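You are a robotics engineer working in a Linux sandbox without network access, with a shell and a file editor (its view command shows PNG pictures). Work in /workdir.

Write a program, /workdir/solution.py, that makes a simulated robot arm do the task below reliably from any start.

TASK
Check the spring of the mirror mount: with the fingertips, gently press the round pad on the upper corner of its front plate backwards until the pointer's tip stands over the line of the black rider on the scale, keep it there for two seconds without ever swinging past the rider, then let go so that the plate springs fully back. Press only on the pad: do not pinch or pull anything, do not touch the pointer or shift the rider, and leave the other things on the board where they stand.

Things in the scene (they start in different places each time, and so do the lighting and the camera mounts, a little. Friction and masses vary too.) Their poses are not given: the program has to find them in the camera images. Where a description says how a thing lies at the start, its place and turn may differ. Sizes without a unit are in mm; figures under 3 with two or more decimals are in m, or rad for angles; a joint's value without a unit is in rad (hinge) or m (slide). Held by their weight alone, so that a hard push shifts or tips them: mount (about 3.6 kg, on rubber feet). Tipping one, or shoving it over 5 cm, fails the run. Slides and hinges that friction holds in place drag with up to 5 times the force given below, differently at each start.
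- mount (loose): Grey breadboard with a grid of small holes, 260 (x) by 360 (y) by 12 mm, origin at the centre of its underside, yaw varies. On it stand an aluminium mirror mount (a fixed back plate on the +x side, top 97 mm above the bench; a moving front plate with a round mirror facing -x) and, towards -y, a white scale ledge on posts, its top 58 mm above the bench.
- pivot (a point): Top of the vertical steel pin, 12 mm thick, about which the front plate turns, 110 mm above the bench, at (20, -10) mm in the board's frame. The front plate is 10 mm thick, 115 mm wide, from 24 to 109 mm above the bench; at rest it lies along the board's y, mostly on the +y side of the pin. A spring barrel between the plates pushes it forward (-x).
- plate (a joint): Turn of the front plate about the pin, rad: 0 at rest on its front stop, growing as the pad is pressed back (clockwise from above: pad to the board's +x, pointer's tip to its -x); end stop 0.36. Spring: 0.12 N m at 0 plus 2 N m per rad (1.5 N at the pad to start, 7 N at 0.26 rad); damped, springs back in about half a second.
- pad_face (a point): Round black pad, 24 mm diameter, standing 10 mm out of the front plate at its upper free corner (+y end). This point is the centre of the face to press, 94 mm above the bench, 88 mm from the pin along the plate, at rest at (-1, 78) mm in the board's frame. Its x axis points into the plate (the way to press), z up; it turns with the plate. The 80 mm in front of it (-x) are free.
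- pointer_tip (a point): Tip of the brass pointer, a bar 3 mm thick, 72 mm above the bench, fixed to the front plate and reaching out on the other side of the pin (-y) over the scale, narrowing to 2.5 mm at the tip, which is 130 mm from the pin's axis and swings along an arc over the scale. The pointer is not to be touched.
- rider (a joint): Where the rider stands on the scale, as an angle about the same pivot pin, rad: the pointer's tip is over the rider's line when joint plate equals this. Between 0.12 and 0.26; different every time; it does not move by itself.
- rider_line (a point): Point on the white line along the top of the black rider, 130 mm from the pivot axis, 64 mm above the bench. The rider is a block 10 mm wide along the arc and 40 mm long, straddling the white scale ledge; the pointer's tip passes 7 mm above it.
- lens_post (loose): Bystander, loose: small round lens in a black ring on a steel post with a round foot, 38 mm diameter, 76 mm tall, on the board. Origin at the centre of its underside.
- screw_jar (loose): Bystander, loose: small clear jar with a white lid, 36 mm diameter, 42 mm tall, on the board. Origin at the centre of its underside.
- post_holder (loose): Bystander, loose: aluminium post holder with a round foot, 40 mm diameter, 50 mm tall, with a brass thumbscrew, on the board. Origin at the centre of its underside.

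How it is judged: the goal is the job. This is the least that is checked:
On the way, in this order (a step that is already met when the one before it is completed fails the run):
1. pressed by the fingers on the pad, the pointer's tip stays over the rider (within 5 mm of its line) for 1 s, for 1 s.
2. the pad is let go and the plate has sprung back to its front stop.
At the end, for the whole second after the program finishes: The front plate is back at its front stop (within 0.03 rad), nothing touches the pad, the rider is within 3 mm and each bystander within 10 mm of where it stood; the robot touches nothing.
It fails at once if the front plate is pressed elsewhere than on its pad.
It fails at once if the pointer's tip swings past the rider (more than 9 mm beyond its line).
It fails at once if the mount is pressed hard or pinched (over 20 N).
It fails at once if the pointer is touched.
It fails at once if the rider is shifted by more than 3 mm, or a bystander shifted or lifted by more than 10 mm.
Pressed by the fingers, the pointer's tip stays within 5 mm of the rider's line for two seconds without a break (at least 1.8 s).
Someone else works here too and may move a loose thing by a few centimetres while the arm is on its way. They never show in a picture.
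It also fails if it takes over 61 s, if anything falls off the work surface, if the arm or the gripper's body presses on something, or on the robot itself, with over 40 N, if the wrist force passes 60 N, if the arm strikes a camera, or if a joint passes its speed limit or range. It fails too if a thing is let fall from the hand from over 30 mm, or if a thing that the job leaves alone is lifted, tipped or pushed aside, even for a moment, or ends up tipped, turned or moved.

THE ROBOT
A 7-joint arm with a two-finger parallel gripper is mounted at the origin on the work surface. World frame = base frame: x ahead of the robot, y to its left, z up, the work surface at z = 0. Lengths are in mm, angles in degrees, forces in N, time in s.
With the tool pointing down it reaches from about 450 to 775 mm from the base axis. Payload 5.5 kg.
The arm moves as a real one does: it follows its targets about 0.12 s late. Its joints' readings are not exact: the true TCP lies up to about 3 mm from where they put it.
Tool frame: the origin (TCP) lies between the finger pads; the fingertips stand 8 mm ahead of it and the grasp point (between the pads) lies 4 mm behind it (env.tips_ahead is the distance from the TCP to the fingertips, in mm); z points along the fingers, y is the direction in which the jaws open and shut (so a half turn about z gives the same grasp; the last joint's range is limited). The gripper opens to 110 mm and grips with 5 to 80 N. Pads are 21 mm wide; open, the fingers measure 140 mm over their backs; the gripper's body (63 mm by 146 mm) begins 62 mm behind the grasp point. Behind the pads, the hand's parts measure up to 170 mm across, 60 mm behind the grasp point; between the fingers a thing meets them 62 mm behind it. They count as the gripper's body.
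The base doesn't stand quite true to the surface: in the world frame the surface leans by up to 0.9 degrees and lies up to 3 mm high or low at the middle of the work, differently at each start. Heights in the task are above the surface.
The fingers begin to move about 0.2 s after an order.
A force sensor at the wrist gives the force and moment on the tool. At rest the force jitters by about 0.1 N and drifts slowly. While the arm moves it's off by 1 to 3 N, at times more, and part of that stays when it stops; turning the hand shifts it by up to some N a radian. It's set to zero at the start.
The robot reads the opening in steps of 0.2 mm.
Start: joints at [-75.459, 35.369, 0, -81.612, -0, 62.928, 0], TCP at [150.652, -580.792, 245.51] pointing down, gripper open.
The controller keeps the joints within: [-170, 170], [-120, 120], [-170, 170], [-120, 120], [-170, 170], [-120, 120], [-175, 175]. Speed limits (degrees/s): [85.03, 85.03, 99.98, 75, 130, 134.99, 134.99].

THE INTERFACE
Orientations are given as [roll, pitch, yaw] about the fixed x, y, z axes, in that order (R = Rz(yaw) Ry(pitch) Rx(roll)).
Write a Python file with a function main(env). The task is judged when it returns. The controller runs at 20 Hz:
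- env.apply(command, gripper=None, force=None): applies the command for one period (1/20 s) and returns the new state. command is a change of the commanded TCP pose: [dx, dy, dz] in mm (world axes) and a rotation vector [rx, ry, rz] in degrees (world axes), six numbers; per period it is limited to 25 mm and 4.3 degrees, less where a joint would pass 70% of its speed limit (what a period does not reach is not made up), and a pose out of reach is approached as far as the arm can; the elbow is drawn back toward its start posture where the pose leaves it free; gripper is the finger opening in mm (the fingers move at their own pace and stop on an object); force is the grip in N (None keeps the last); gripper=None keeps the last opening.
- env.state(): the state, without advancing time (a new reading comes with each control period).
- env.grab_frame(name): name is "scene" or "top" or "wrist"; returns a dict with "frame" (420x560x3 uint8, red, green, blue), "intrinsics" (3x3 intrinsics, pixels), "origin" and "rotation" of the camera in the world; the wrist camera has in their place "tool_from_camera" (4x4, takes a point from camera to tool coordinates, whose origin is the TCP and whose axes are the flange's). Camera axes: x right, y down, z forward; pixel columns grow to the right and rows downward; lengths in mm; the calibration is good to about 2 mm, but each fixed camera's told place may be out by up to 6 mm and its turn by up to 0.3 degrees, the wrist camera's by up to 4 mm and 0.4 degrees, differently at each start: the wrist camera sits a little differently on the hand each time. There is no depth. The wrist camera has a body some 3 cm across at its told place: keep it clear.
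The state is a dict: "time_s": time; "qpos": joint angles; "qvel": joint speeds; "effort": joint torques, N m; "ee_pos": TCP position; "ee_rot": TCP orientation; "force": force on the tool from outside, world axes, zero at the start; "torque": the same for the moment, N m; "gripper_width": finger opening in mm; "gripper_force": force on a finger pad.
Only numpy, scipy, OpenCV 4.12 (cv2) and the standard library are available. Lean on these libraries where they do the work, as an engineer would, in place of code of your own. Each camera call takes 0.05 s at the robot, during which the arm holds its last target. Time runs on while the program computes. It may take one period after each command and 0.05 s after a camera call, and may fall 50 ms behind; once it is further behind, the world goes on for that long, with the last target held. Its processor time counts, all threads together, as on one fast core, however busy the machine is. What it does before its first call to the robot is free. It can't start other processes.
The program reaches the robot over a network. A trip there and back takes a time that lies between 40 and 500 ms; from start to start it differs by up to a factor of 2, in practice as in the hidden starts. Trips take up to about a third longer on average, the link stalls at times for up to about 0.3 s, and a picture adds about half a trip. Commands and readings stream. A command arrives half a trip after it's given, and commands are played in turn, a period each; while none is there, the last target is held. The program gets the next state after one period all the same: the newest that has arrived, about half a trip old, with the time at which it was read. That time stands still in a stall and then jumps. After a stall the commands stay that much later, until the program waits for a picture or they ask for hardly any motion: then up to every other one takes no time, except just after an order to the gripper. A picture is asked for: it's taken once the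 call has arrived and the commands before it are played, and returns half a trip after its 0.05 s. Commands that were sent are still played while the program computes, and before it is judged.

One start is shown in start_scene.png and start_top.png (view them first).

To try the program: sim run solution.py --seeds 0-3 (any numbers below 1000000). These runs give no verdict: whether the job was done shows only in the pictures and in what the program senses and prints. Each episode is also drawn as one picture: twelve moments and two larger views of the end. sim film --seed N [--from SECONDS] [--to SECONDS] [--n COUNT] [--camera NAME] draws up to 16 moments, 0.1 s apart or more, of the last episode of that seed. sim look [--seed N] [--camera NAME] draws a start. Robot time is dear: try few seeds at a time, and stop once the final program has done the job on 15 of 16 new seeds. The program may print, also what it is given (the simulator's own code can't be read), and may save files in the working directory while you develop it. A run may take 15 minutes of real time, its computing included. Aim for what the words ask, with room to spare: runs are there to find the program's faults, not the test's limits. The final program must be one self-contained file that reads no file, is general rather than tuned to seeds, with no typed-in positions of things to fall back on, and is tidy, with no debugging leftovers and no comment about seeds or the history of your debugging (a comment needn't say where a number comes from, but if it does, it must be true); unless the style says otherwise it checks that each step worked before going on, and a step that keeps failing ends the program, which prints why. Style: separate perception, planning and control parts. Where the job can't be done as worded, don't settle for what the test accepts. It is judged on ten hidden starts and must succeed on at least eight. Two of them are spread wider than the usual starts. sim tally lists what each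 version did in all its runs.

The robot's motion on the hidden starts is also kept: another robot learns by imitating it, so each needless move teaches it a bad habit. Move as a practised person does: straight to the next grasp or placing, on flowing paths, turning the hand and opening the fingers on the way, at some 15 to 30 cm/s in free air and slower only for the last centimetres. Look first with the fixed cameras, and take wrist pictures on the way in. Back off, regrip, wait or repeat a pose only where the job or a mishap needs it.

```bash
cd /workdir; ls -la; sim --help; nproc; python3 -V
```

View /workdir/start_scene.png

View /workdir/start_top.png

```text
total 592
drwxr-xr-x  3 agent agent   4096 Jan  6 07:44 .
drwxr-xr-x 23 root  root    4096 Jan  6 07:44 ..
drwxr-xr-x  2 agent agent   4096 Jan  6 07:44 pics
-rw-r--r--  1 agent agent 299508 Jan  1  1970 start_scene.png
-rw-r--r--  1 agent agent 288045 Jan  1  1970 start_top.png
usage: sim [-h] {run,look,film,tally} ...

positional arguments:
  {run,look,film,tally}

options:
  -h, --help            show this help message and exit
4
Python 3.13.15
```

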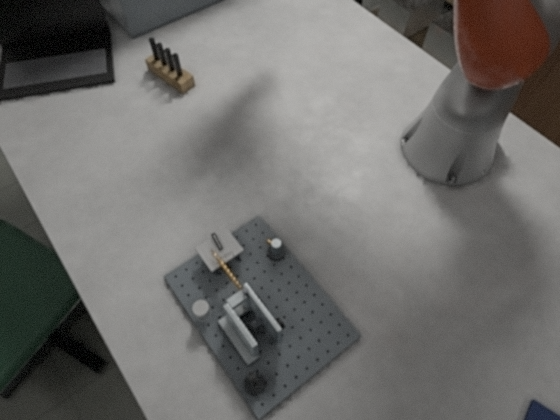

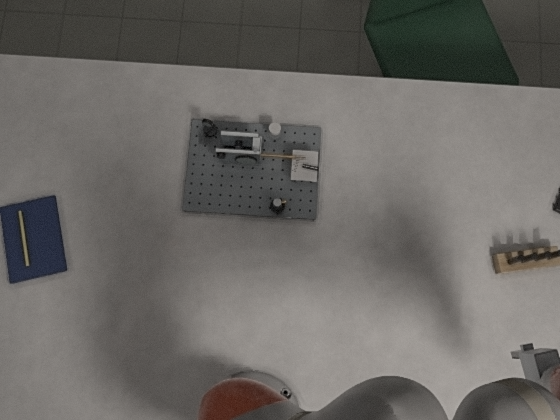

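```bash
cd /workdir; for c in run look film tally; do sim $c --help; done; ls pics
cat > probe.py <<'E'
import numpy as np, cv2, pickle, time
def main(env):
    print(env.state(), env.tips_ahead, [a for a in dir(env) if not a.startswith('_')])
    d={}
    for n in ('top','scene','wrist'):
        f=env.grab_frame(n); d[n]=f
        print(n,{k:v for k,v in f.items() if k!='frame'}, env.state()['time_s'])
    pickle.dump(d,open('/workdir/d0.pkl','wb'))
E
sim run probe.py --seeds 0
```

```text
usage: sim run [-h] [--seeds SEEDS] [--film] program

positional arguments:
  program

options:
  -h, --help     show this help message and exit
  --seeds SEEDS
  --film
usage: sim look [-h] [--seed SEED] [--camera CAMERA]

options:
  -h, --help       show this help message and exit
  --seed SEED
  --camera CAMERA
usage: sim film [-h] [--seed SEED] [--from START] [--to STOP] [--n N]
                [--camera CAMERA]

options:
  -h, --help       show this help message and exit
  --seed SEED
  --from START
  --to STOP
  --n N
  --camera CAMERA
usage: sim tally [-h] [program]

positional arguments:
  program

options:
  -h, --help  show this help message and exit
seed 0: ran (1.97 s)
  peaks (forces smoothed over 0.04 s; joint_speed as a share of its limit): {'wrist_N': 0.03, 'joint_speed': 0.0}
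  printed:
    {'time_s': 0.0, 'qpos': array([-7.54588321e+01,  3.53685276e+01,  5.67243631e-04, -8.16119735e+01,
            1.44191817e-06,  6.29272316e+01,  5.54564063e-04]), 'qvel': array([-0.04387393, -0.00789296, -0.04608439,  0.00777173,  0.01131305,
            0.03404948,  0.0018338 ]), 'effort': array([-1.17602131e-01, -5.99515765e+01, -5.43252651e-01,  2.48042683e+01,
           -6.47829727e-01, -1.27704078e-02,  2.33638904e-02]), 'ee_pos': array([ 150.65520259, -580.79658047,  245.51272465]), 'ee_rot': array([1.79999669e+02, 9.22673433e-02, 1.04541075e+02]), 'force': array([0., 0., 0.]), 'torque': array([-0.00292537, -0.00189223, -0.00440021]), 'gripper_force': 0.0, 'gripper_width': 110.594} 8.0 ['Unreachable', 'apply', 'grab_frame', 'state', 'tips_ahead']
    top {'intrinsics': array([[572.34750813,   0.        , 278.46236656],
           [  0.        , 572.34750813, 210.38295789],
           [  0.        ,   0.        ,   1.        ]]), 'origin': array([ 223.45472206,  -63.49926995, 1479.38971982]), 'rotation': array([-167.43552815,    0.60618843,  -91.21983008])} 0.1667
    scene {'intrinsics': array([[420.30855769,   0.        , 279.27542894],
           [  0.        , 420.30855769, 216.06066573],
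           [  0.        ,   0.        ,   1.        ]]), 'origin': array([785.8239361 , 313.64896687, 886.9566281 ]), 'rotation': array([-151.03281297,   -0.72512943,  144.12791212])} 0.375
    wrist {'intrinsics': array([[463.88055642,   0.        , 280.60281997],
           [  0.        , 463.88055642, 208.85547776],
           [  0.        ,   0.        ,   1.        ]]), 'tool_from_camera': array([[ 1.78996726e-03,  9.61945466e-01,  2.73235642e-01,
            -6.97764028e+01],
           [-9.99998393e-01,  1.69456273e-03,  5.85163224e-04,
            -2.52517020e+01],
           [ 9.98801737e-05, -2.73236251e-01,  9.61946953e-01,
            -1.29190079e+02],
           [ 0.00000000e+00,  0.00000000e+00,  0.00000000e+00,
             1.00000000e+00]])} 0.625
1 run
```

```bash
cd /workdir; for s in 1 2 3 4 5 6 7 8; do sim look --seed $s --camera top;sim look --seed $s --camera scene; done; sim look --seed 0 --camera wrist; ls -la pics; python3 -c "
import cv2,glob
for f in glob.glob('pics/*'): print(f,cv2.imread(f).shape)"
```

```text
picture: /workdir/pics/look_1.png
picture: /workdir/pics/look_2.png
picture: /workdir/pics/look_3.png
picture: /workdir/pics/look_4.png
picture: /workdir/pics/look_5.png
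picture: /workdir/pics/look_6.png
picture: /workdir/pics/look_7.png
picture: /workdir/pics/look_8.png
picture: /workdir/pics/look_9.png
picture: /workdir/pics/look_10.png
picture: /workdir/pics/look_11.png
picture: /workdir/pics/look_12.png
picture: /workdir/pics/look_13.png
picture: /workdir/pics/look_14.png
picture: /workdir/pics/look_15.png
picture: /workdir/pics/look_16.png
picture: /workdir/pics/look_17.png
total 4836
drwxr-xr-x 2 agent agent   4096 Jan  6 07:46 .
drwxr-xr-x 3 agent agent   4096 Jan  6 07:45 ..
-rw-r--r-- 1 agent agent 282210 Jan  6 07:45 look_1.png
-rw-r--r-- 1 agent agent 293559 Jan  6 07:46 look_10.png
-rw-r--r-- 1 agent agent 286932 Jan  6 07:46 look_11.png
-rw-r--r-- 1 agent agent 291368 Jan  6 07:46 look_12.png
-rw-r--r-- 1 agent agent 288712 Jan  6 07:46 look_13.png
-rw-r--r-- 1 agent agent 285316 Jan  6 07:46 look_14.png
-rw-r--r-- 1 agent agent 291581 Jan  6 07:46 look_15.png
-rw-r--r-- 1 agent agent 293519 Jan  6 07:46 look_16.png
-rw-r--r-- 1 agent agent 282386 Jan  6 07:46 look_17.png
-rw-r--r-- 1 agent agent 285991 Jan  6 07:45 look_2.png
-rw-r--r-- 1 agent agent 291769 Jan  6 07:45 look_3.png
-rw-r--r-- 1 agent agent 294553 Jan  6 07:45 look_4.png
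-rw-r--r-- 1 agent agent 284747 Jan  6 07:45 look_5.png
-rw-r--r-- 1 agent agent 287117 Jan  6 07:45 look_6.png
-rw-r--r-- 1 agent agent 290386 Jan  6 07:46 look_7.png
-rw-r--r-- 1 agent agent 292861 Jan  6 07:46 look_8.png
-rw-r--r-- 1 agent agent 286786 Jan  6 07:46 look_9.png
pics/look_12.png (420, 560, 3)
pics/look_5.png (420, 560, 3)
pics/look_10.png (420, 560, 3)
pics/look_8.png (420, 560, 3)
pics/look_9.png (420, 560, 3)
pics/look_4.png (420, 560, 3)
pics/look_17.png (420, 560, 3)
pics/look_3.png (420, 560, 3)
pics/look_6.png (420, 560, 3)
pics/look_7.png (420, 560, 3)
pics/look_14.png (420, 560, 3)
pics/look_16.png (420, 560, 3)
pics/look_13.png (420, 560, 3)
pics/look_11.png (420, 560, 3)
pics/look_15.png (420, 560, 3)
pics/look_1.png (420, 560, 3)
pics/look_2.png (420, 560, 3)
```

```bash
cd /workdir; python3 -c "
import cv2,numpy as np
for k,n in ((1,'top'),(2,'scene')):
  im=[cv2.imread(f'pics/look_{i}.png') for i in range(k,17,2)]+[cv2.imread('pics/look_17.png')]
  cv2.imwrite(n+'_m.png',np.vstack([np.hstack(im[i:i+3]) for i in (0,3,6)]))
a=cv2.imread('start_top.png')[100:235,165:345]; b=cv2.imread('start_scene.png')[200:420,150:370]
cv2.imwrite('z.png',np.hstack([cv2.resize(a,(1080,810),interpolation=cv2.INTER_CUBIC),cv2.resize(b,(810,810),interpolation=cv2.INTER_CUBIC)]))"
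```

View /workdir/top_m.png

View /workdir/scene_m.png

View /workdir/z.png

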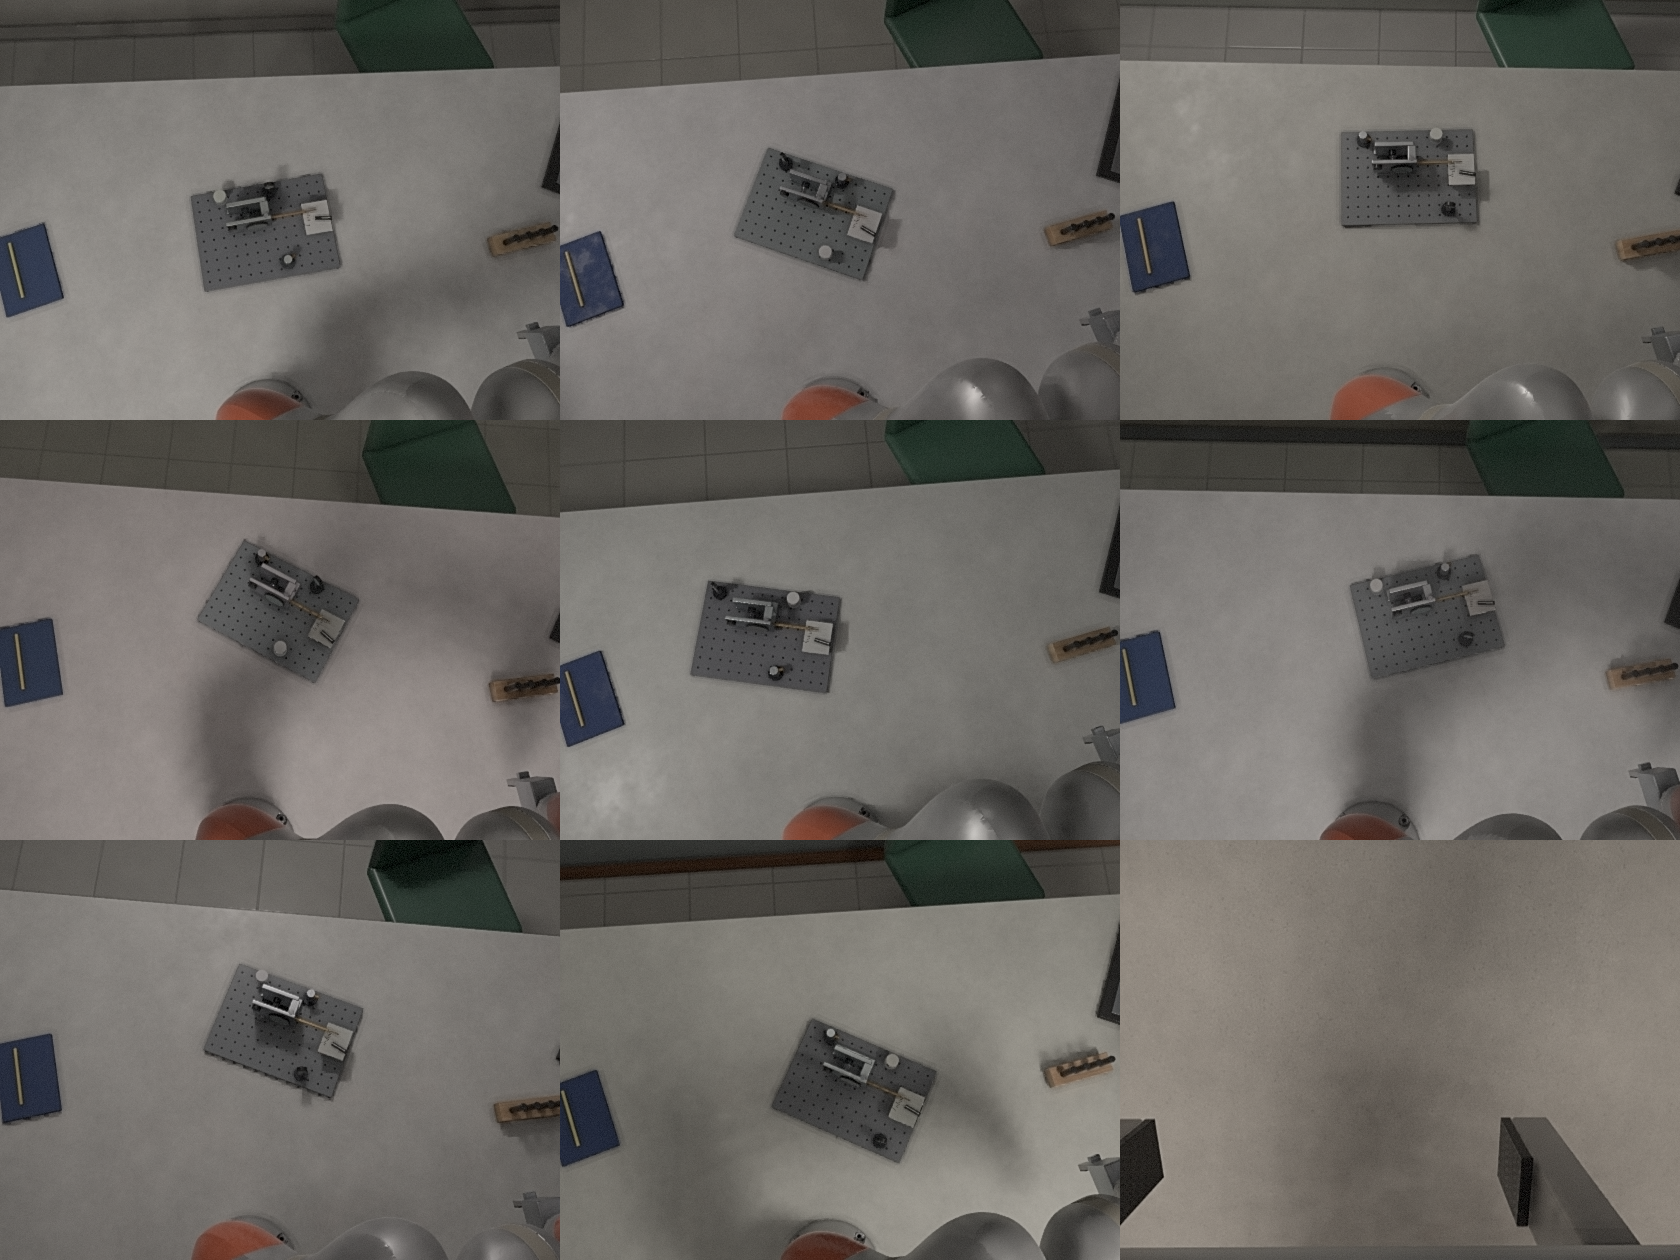

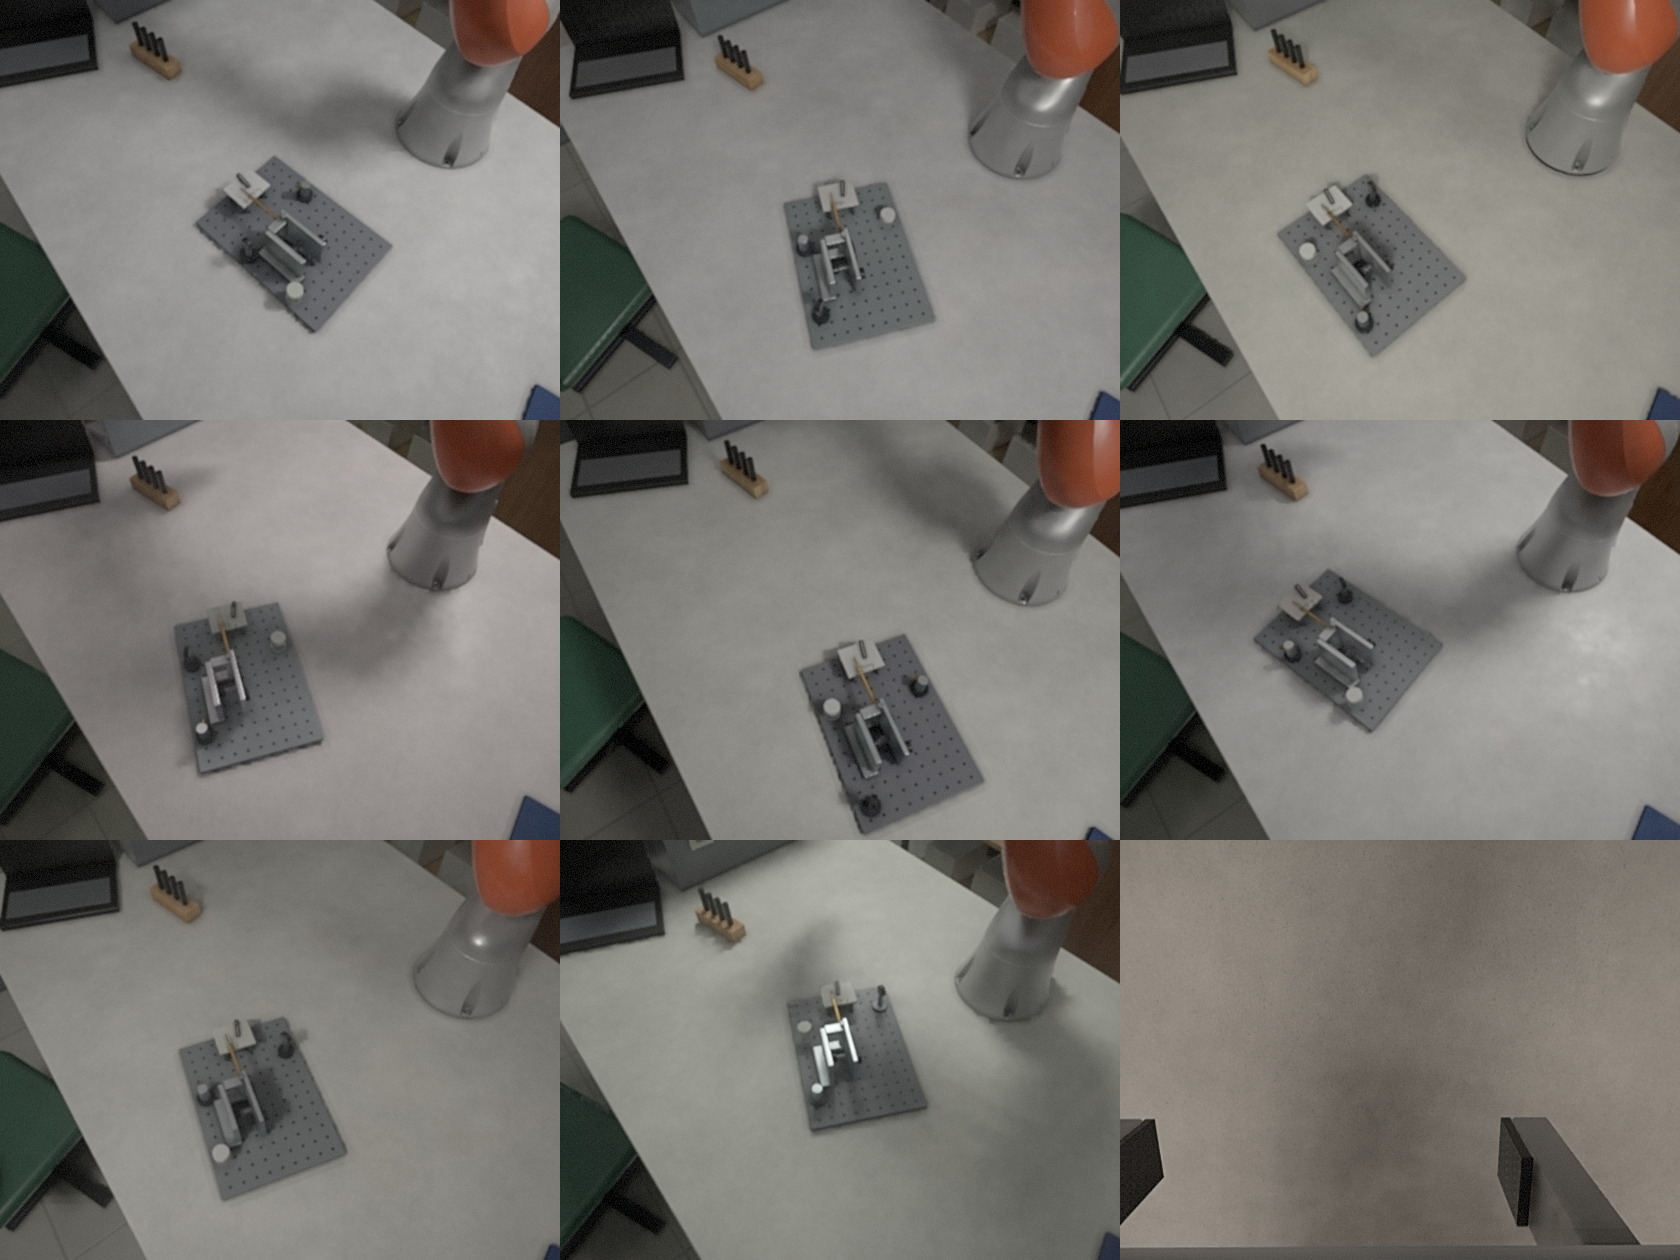

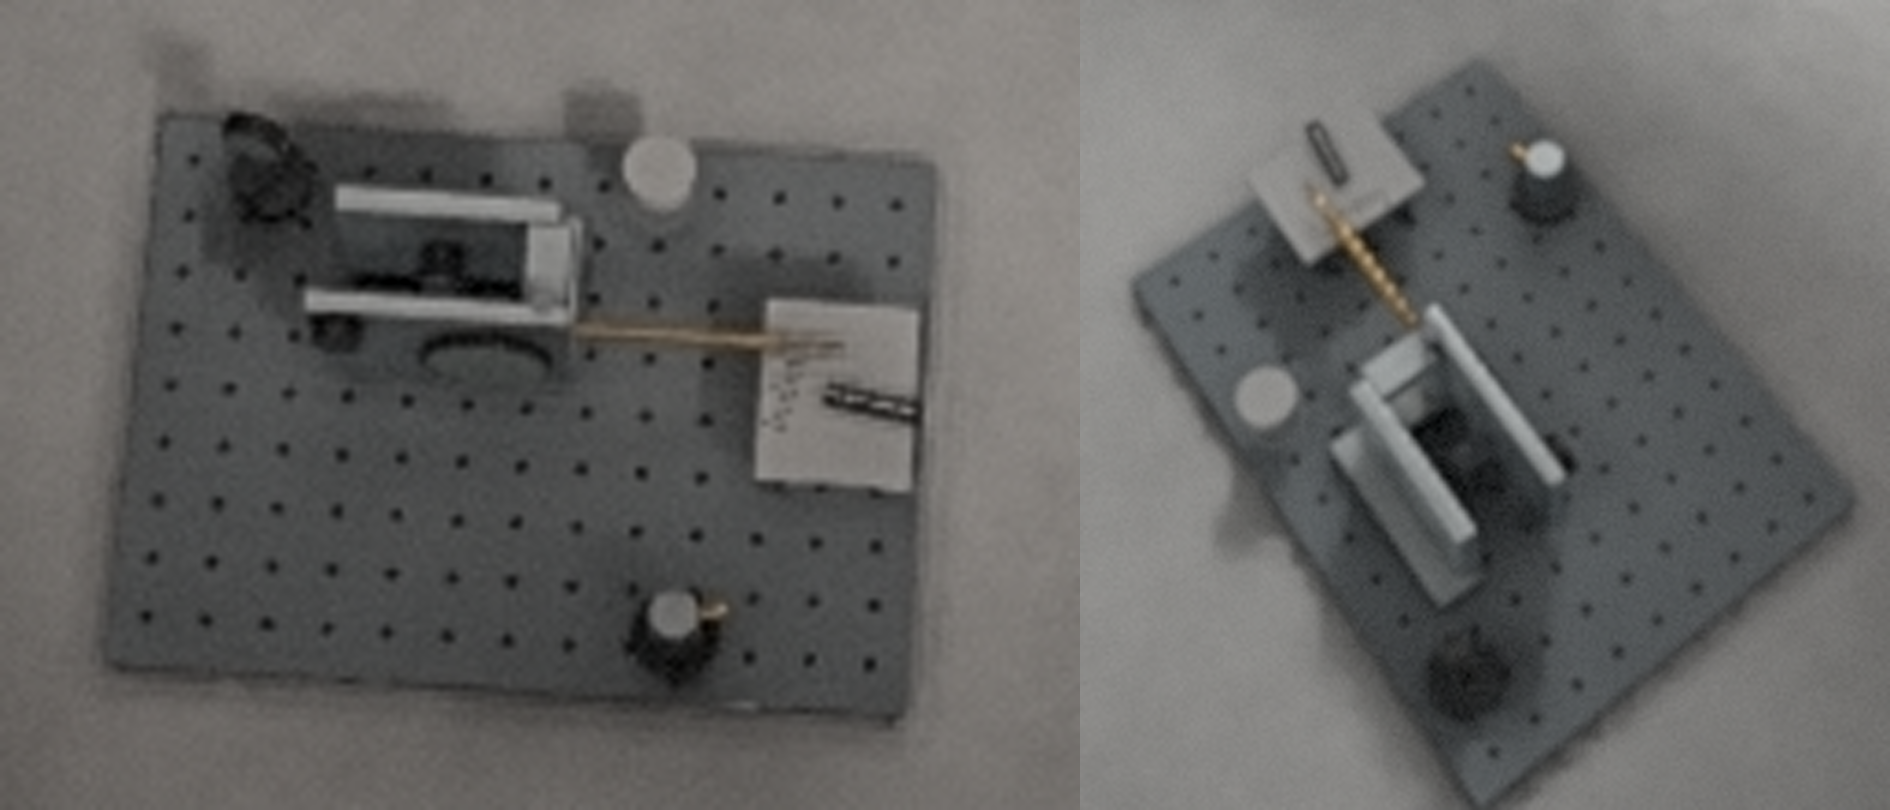

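```bash
cd /workdir; cat > a.py <<'E'
import pickle,cv2,numpy as np
from scipy.spatial.transform import Rotation as R
d=pickle.load(open('d0.pkl','rb'))
out=[]
for n in ('top','scene'):
    f=d[n];K=f['intrinsics'];Rw=R.from_euler('xyz',f['rotation'],degrees=True).as_matrix();o=f['origin']
    xs=np.arange(850,350,-.5);ys=np.arange(300,-200,-.5)
    X,Y=np.meshgrid(xs,ys,indexing='ij')
    P=(np.stack([X,Y,X*0+12],-1)-o)@Rw@K.T
    out.append(cv2.remap(f['frame'][...,::-1].copy(),(P[...,0]/P[...,2]).astype('f4'),(P[...,1]/P[...,2]).astype('f4'),cv2.INTER_CUBIC))
cv2.imwrite('z.png',np.hstack(out))
E
python3 a.py
```

View /workdir/z.png

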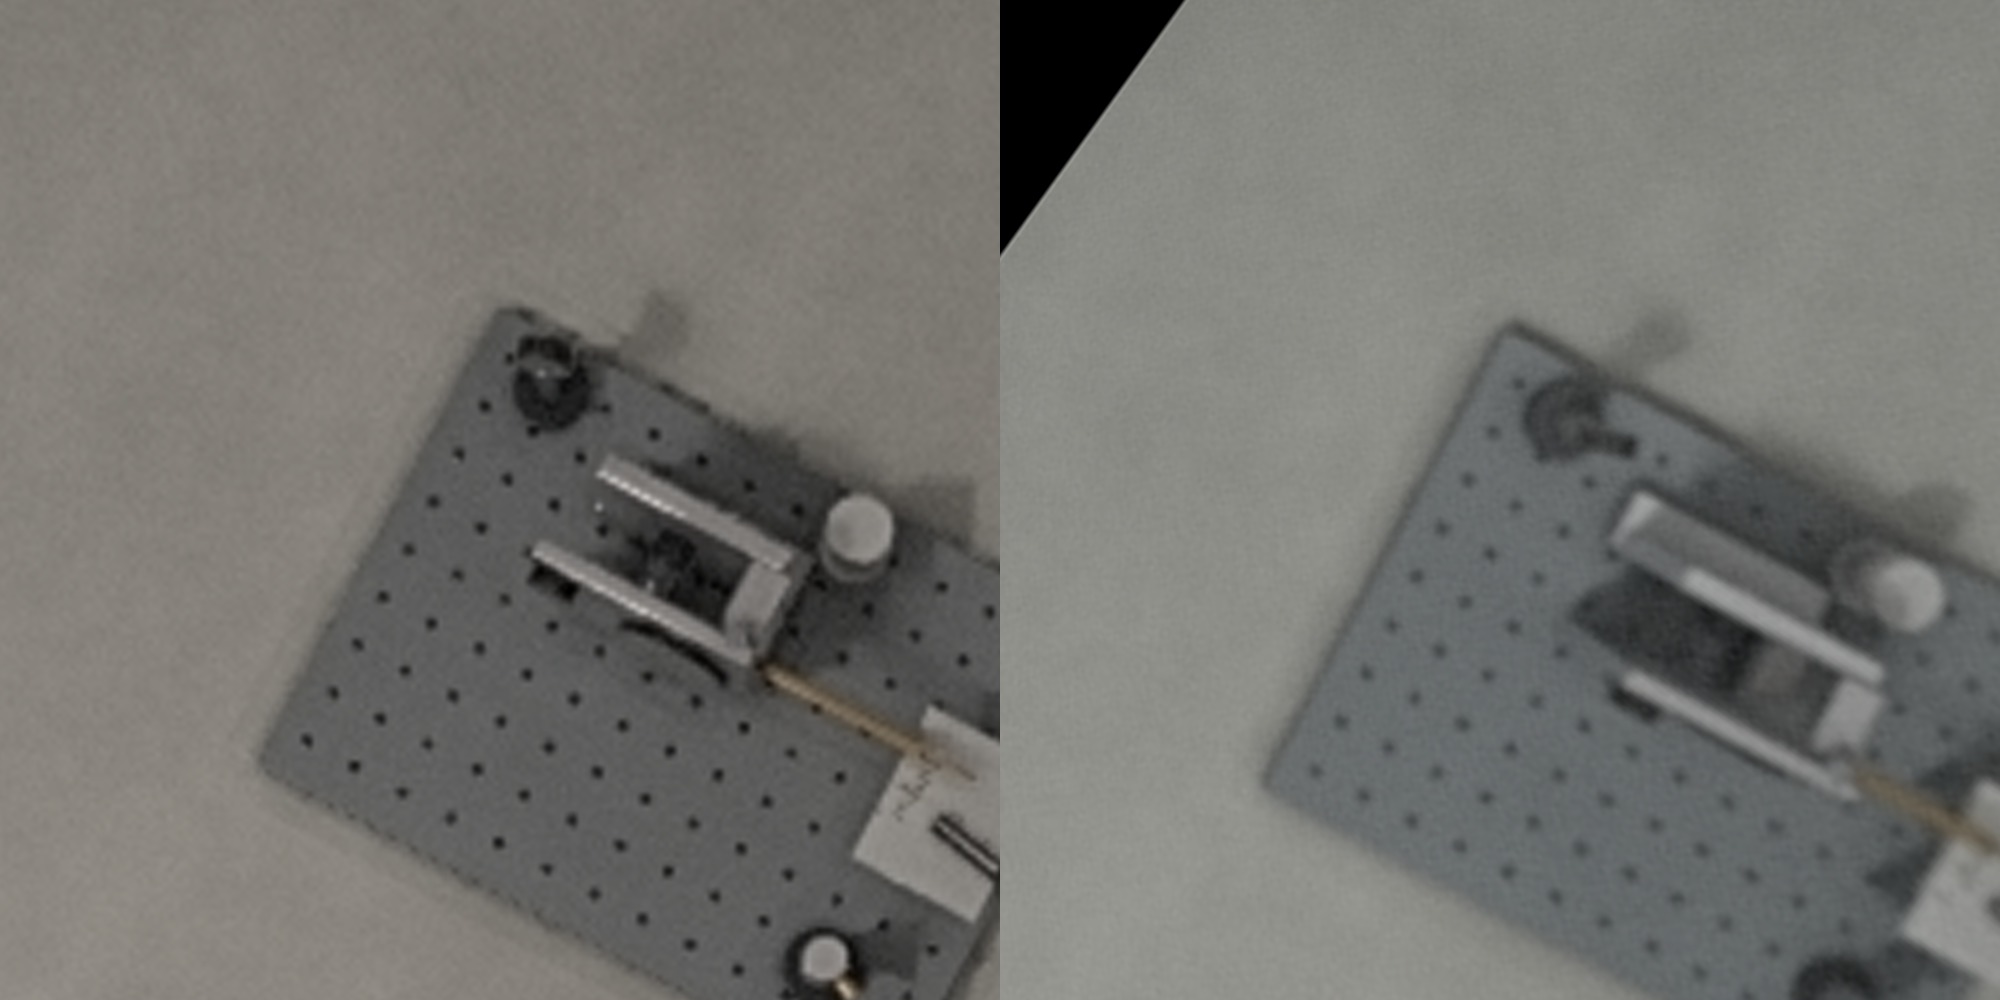

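```bash
cd /workdir; mkdir -p data; cat > lib.py <<'E'
import cv2, numpy as np
from scipy.spatial.transform import Rotation as Rot
from scipy.spatial import cKDTree
PITCH=27.0; TOP=12.0
def pose(R,p):
    T=np.eye(4);T[:3,:3]=R;T[:3,3]=p;return T
def rpy(a): return Rot.from_euler('xyz',a,degrees=True).as_matrix()
def rz(a): return Rot.from_euler('z',a).as_matrix()
def tf(T,p): return np.asarray(p)@T[:3,:3].T+T[:3,3]
inv=np.linalg.inv
def campose(f,st):
    if 'origin' in f: return pose(rpy(f['rotation']),f['origin'])
    return pose(rpy(st['ee_rot']),st['ee_pos'])@f['tool_from_camera']
def proj(K,C,p):
    q=tf(C,p)@K.T; return q[...,:2]/q[...,2:]
def holes(f,W,box,res=1.0):
    K=f['intrinsics'];C=inv(W)
    H=K@np.c_[C[:3,0]*res,C[:3,1]*res,tf(C,[box[0],box[2],TOP])]
    g=cv2.cvtColor(f['frame'],cv2.COLOR_RGB2GRAY).astype('f4')
    size=(int((box[1]-box[0])/res),int((box[3]-box[2])/res))
    im=cv2.warpPerspective(np.log(g+8),H,size,flags=cv2.INTER_LINEAR|cv2.WARP_INVERSE_MAP,borderMode=cv2.BORDER_REPLICATE)
    s=2.2/res
    b=cv2.GaussianBlur(im,(0,0),s)
    xx=cv2.Sobel(b,-1,2,0)/4;yy=cv2.Sobel(b,-1,0,2)/4;xy=cv2.Sobel(b,-1,1,1)/4
    r=((xx+yy)/2-1.5*np.sqrt(((xx-yy)/2)**2+xy**2))*s*s
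    lap=xx+yy
    v,u=np.nonzero((lap==cv2.dilate(lap,np.ones((5,5))))&(r>0.012))
    k=(u>0)&(v>0)&(u<size[0]-1)&(v<size[1]-1);u=u[k];v=v[k]
    du=.5*(lap[v,u-1]-lap[v,u+1])/(lap[v,u-1]-2*lap[v,u]+lap[v,u+1]-1e-9)
    dv=.5*(lap[v-1,u]-lap[v+1,u])/(lap[v-1,u]-2*lap[v,u]+lap[v+1,u]-1e-9)
    xy=np.c_[box[0]+(u+du)*res,box[2]+(v+dv)*res]
    return xy,proj(K,C,np.c_[xy,np.full(len(xy),TOP)]),r[v,u]
def lattice(xy):
    t=cKDTree(xy);pr=t.query_pairs(PITCH*1.1,output_type='ndarray')
    d=(xy[pr[:,0]]-xy[pr[:,1]])@[1,1j];k=abs(d)>PITCH*.9;d=d[k];pr=pr[k]
    yaw=np.angle(np.sum((d/abs(d))**4))/4
    k=abs(np.angle((d*np.exp(-1j*yaw))**4)/4)<.08
    yaw=np.angle(np.sum((d[k]/abs(d[k]))**4))/4
    good=np.bincount(pr[k].ravel(),minlength=len(xy))>=2
    q=xy@rz(yaw)[:2,:2]
    p=np.median(abs(d[k]))
    ph=np.angle(np.exp(2j*np.pi*q[good]/p).sum(0))/2/np.pi
    g=q/p-ph;idx=np.rint(g).astype(int)
    for _ in range(3):
        ok=np.linalg.norm(g-idx,axis=1)<.15
        A,_m=cv2.estimateAffinePartial2D(xy[ok&good],idx[ok&good].astype(float),ransacReprojThreshold=.08)
        g=xy@A[:,:2].T+A[:,2];idx=np.rint(g).astype(int)
    ok=np.linalg.norm(g-idx,axis=1)<.1
    return A,idx,ok
def find(f,W):
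    xy,px,r=holes(f,W,(300,900,-450,450),1.25)
    A,idx,ok=lattice(xy)
    best=max(((np.sum(ok&(abs(idx[:,0]-i)<=4)&(abs(idx[:,1]-j)<=6)),i,j) for i in range(idx[ok,0].min(),idx[ok,0].max()) for j in range(idx[ok,1].min(),idx[ok,1].max())))
    c=np.linalg.solve(A[:,:2],np.array(best[1:])-A[:,2]);yaw=-np.arctan2(A[1,0],A[0,0])
    return pose(rz(yaw),[*c,0]),best[0],1/np.hypot(A[0,0],A[1,0]),len(xy)
E
cat > gather.py <<'E'
import pickle,sys,time
sys.path.insert(0,'/workdir')
E
cat lib.py >> gather.py; cat >> gather.py <<'E'
def main(env):
    shots=[]
    def snap(tag,*names):
        for n in names:
            f=env.grab_frame(n);shots.append((tag,n,f,env.state()))
    snap('start','top','scene')
    f=shots[0][2]
    B,n,p,m=find(f,campose(f,None));print(B[:3,3],np.degrees(np.arctan2(B[1,0],B[0,0])),n,p,m)
    st=env.state();cur=[pose(rpy(st['ee_rot']),st['ee_pos'])];log=[]
    def go(T,dur):
        a=cur[0];rv=Rot.from_matrix(T[:3,:3]@a[:3,:3].T).as_rotvec()
        cyl=lambda p:np.array([np.hypot(p[0],p[1]),np.arctan2(p[1],p[0]),p[2]])
        c0,c1=cyl(a[:3,3]),cyl(T[:3,3]);N=int(dur*20)
        for i in range(1,N+4):
            u=min(i/N,1);s=u*u*(3-2*u);c=c0+s*(c1-c0)
            P=pose(Rot.from_rotvec(rv*s).as_matrix()@a[:3,:3],[c[0]*np.cos(c[1]),c[0]*np.sin(c[1]),c[2]])
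            st=env.apply(np.r_[P[:3,3]-cur[0][:3,3],Rot.from_matrix(P[:3,:3]@cur[0][:3,:3].T).as_rotvec(degrees=True)],gripper=0)
            cur[0]=P;log.append((P,st))
    def hand(p,tilt):
        R=Rot.from_euler('y',-tilt,degrees=True).as_matrix()@np.diag([-1.,1,-1])
        return B@pose(R,np.array(p)-R@[-10.5,0,8])
    go(hand((0,-30,230),10),3.5);snap('survey','wrist');print(env.state()['ee_pos']-cur[0][:3,3])
    go(hand((-30,78,140),10),1.2);snap('gate','wrist','top','scene');print(env.state()['ee_pos']-cur[0][:3,3],env.state()['qpos'])
    pickle.dump((shots,log,B),open('/workdir/data/g_%d_%d.pkl'%(B[0,3],B[1,3]),'wb'))
E
python3 -c "
from lib import *;import pickle,time
d=pickle.load(open('d0.pkl','rb'))
for n in ('top','scene'):
  t=time.time();print(find(d[n],campose(d[n],None)),time.time()-t)" && sim run gather.py --seeds 0-3
```

```text
(array([[ 8.82949112e-01,  4.69468706e-01,  0.00000000e+00,
         4.99015531e+02],
       [-4.69468706e-01,  8.82949112e-01, -0.00000000e+00,
        -4.77404060e+01],
       [-0.00000000e+00,  0.00000000e+00,  1.00000000e+00,
         0.00000000e+00],
       [ 0.00000000e+00,  0.00000000e+00,  0.00000000e+00,
         1.00000000e+00]]), np.int64(96), np.float64(27.093805665563675), 177) 0.022023916244506836
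(array([[ 8.85370318e-01,  4.64886438e-01,  0.00000000e+00,
         4.85723690e+02],
       [-4.64886438e-01,  8.85370318e-01, -0.00000000e+00,
        -5.21956900e+01],
       [-0.00000000e+00,  0.00000000e+00,  1.00000000e+00,
         0.00000000e+00],
       [ 0.00000000e+00,  0.00000000e+00,  0.00000000e+00,
         1.00000000e+00]]), np.int64(82), np.float64(27.11781078678622), 113) 0.014122486114501953
seed 0: ran (7.66 s)
  peaks (forces smoothed over 0.04 s; joint_speed as a share of its limit): {'wrist_N': 1.16, 'joint_speed': 0.29}
  printed:
    [499.01553121 -47.74040603   0.        ] -27.999814635164714 96 27.093805665563675 177
    [ 0.00927459 -0.02151071  0.0038902 ]
    [0.00736733 0.00109899 0.00822108] [   3.94841086   29.4957658     4.85482744 -111.0486789   -15.5469342
       32.35777378   48.64354172]
seed 1: ran (7.82 s)
  peaks (forces smoothed over 0.04 s; joint_speed as a share of its limit): {'wrist_N': 1.22, 'joint_speed': 0.28}
  printed:
    [494.095514    2.1254846   0.       ] 8.001837089899164 94 26.947405915366698 157
    [-0.01257796 -0.01471999 -0.00608628]
    [5.52796624 0.85399114 1.0263122 ] [  -0.52933142   24.69515438   11.91738453 -119.93463785  -11.90542062
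       26.47241185   12.13559205]
seed 2: ran (7.85 s)
  peaks (forces smoothed over 0.04 s; joint_speed as a share of its limit): {'wrist_N': 2.49, 'joint_speed': 0.34}
  printed:
    [557.33572231  12.55316651   0.        ] -23.474414188075702 90 27.108747184169726 163
    [ 0.00823077 -0.03075558  0.00105718]
    [0.00717752 0.00595477 0.00279334] [  11.12395134   35.06741534    2.89618738 -100.71454529  -12.79669461
       36.89454221   46.60845684]
seed 3: ran (7.82 s)
  peaks (forces smoothed over 0.04 s; joint_speed as a share of its limit): {'wrist_N': 1.14, 'joint_speed': 0.28}
  printed:
    [624.20719628 -51.54494699   0.        ] 2.576381607204839 94 27.060468799134743 176
    [-0.00260837  0.0009015   0.00287804]
    [-0.00312421  0.00085134 -0.00135342] [ -2.57022424  36.32440945   6.70126036 -98.62968819  -6.82642739
      35.40148878   5.14078097]
seed 0 drawn, picture: /workdir/pics/film_5_0.png
seed 1 drawn, picture: /workdir/pics/film_5_1.png
seed 2 drawn, picture: /workdir/pics/film_5_2.png
seed 3 drawn, picture: /workdir/pics/film_5_3.png
4 run
```

```bash
cd /workdir; python3 -c "
import pickle,glob,cv2,numpy as np
rows=[]
for p in sorted(glob.glob('data/g_*')):
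  s,l,B=pickle.load(open(p,'rb'));rows.append(np.hstack([x[2]['frame'][...,::-1] for x in s[2:]]))
cv2.imwrite('z.png',np.vstack(rows))"
```

View /workdir/z.png

View /workdir/pics/film_5_0.png

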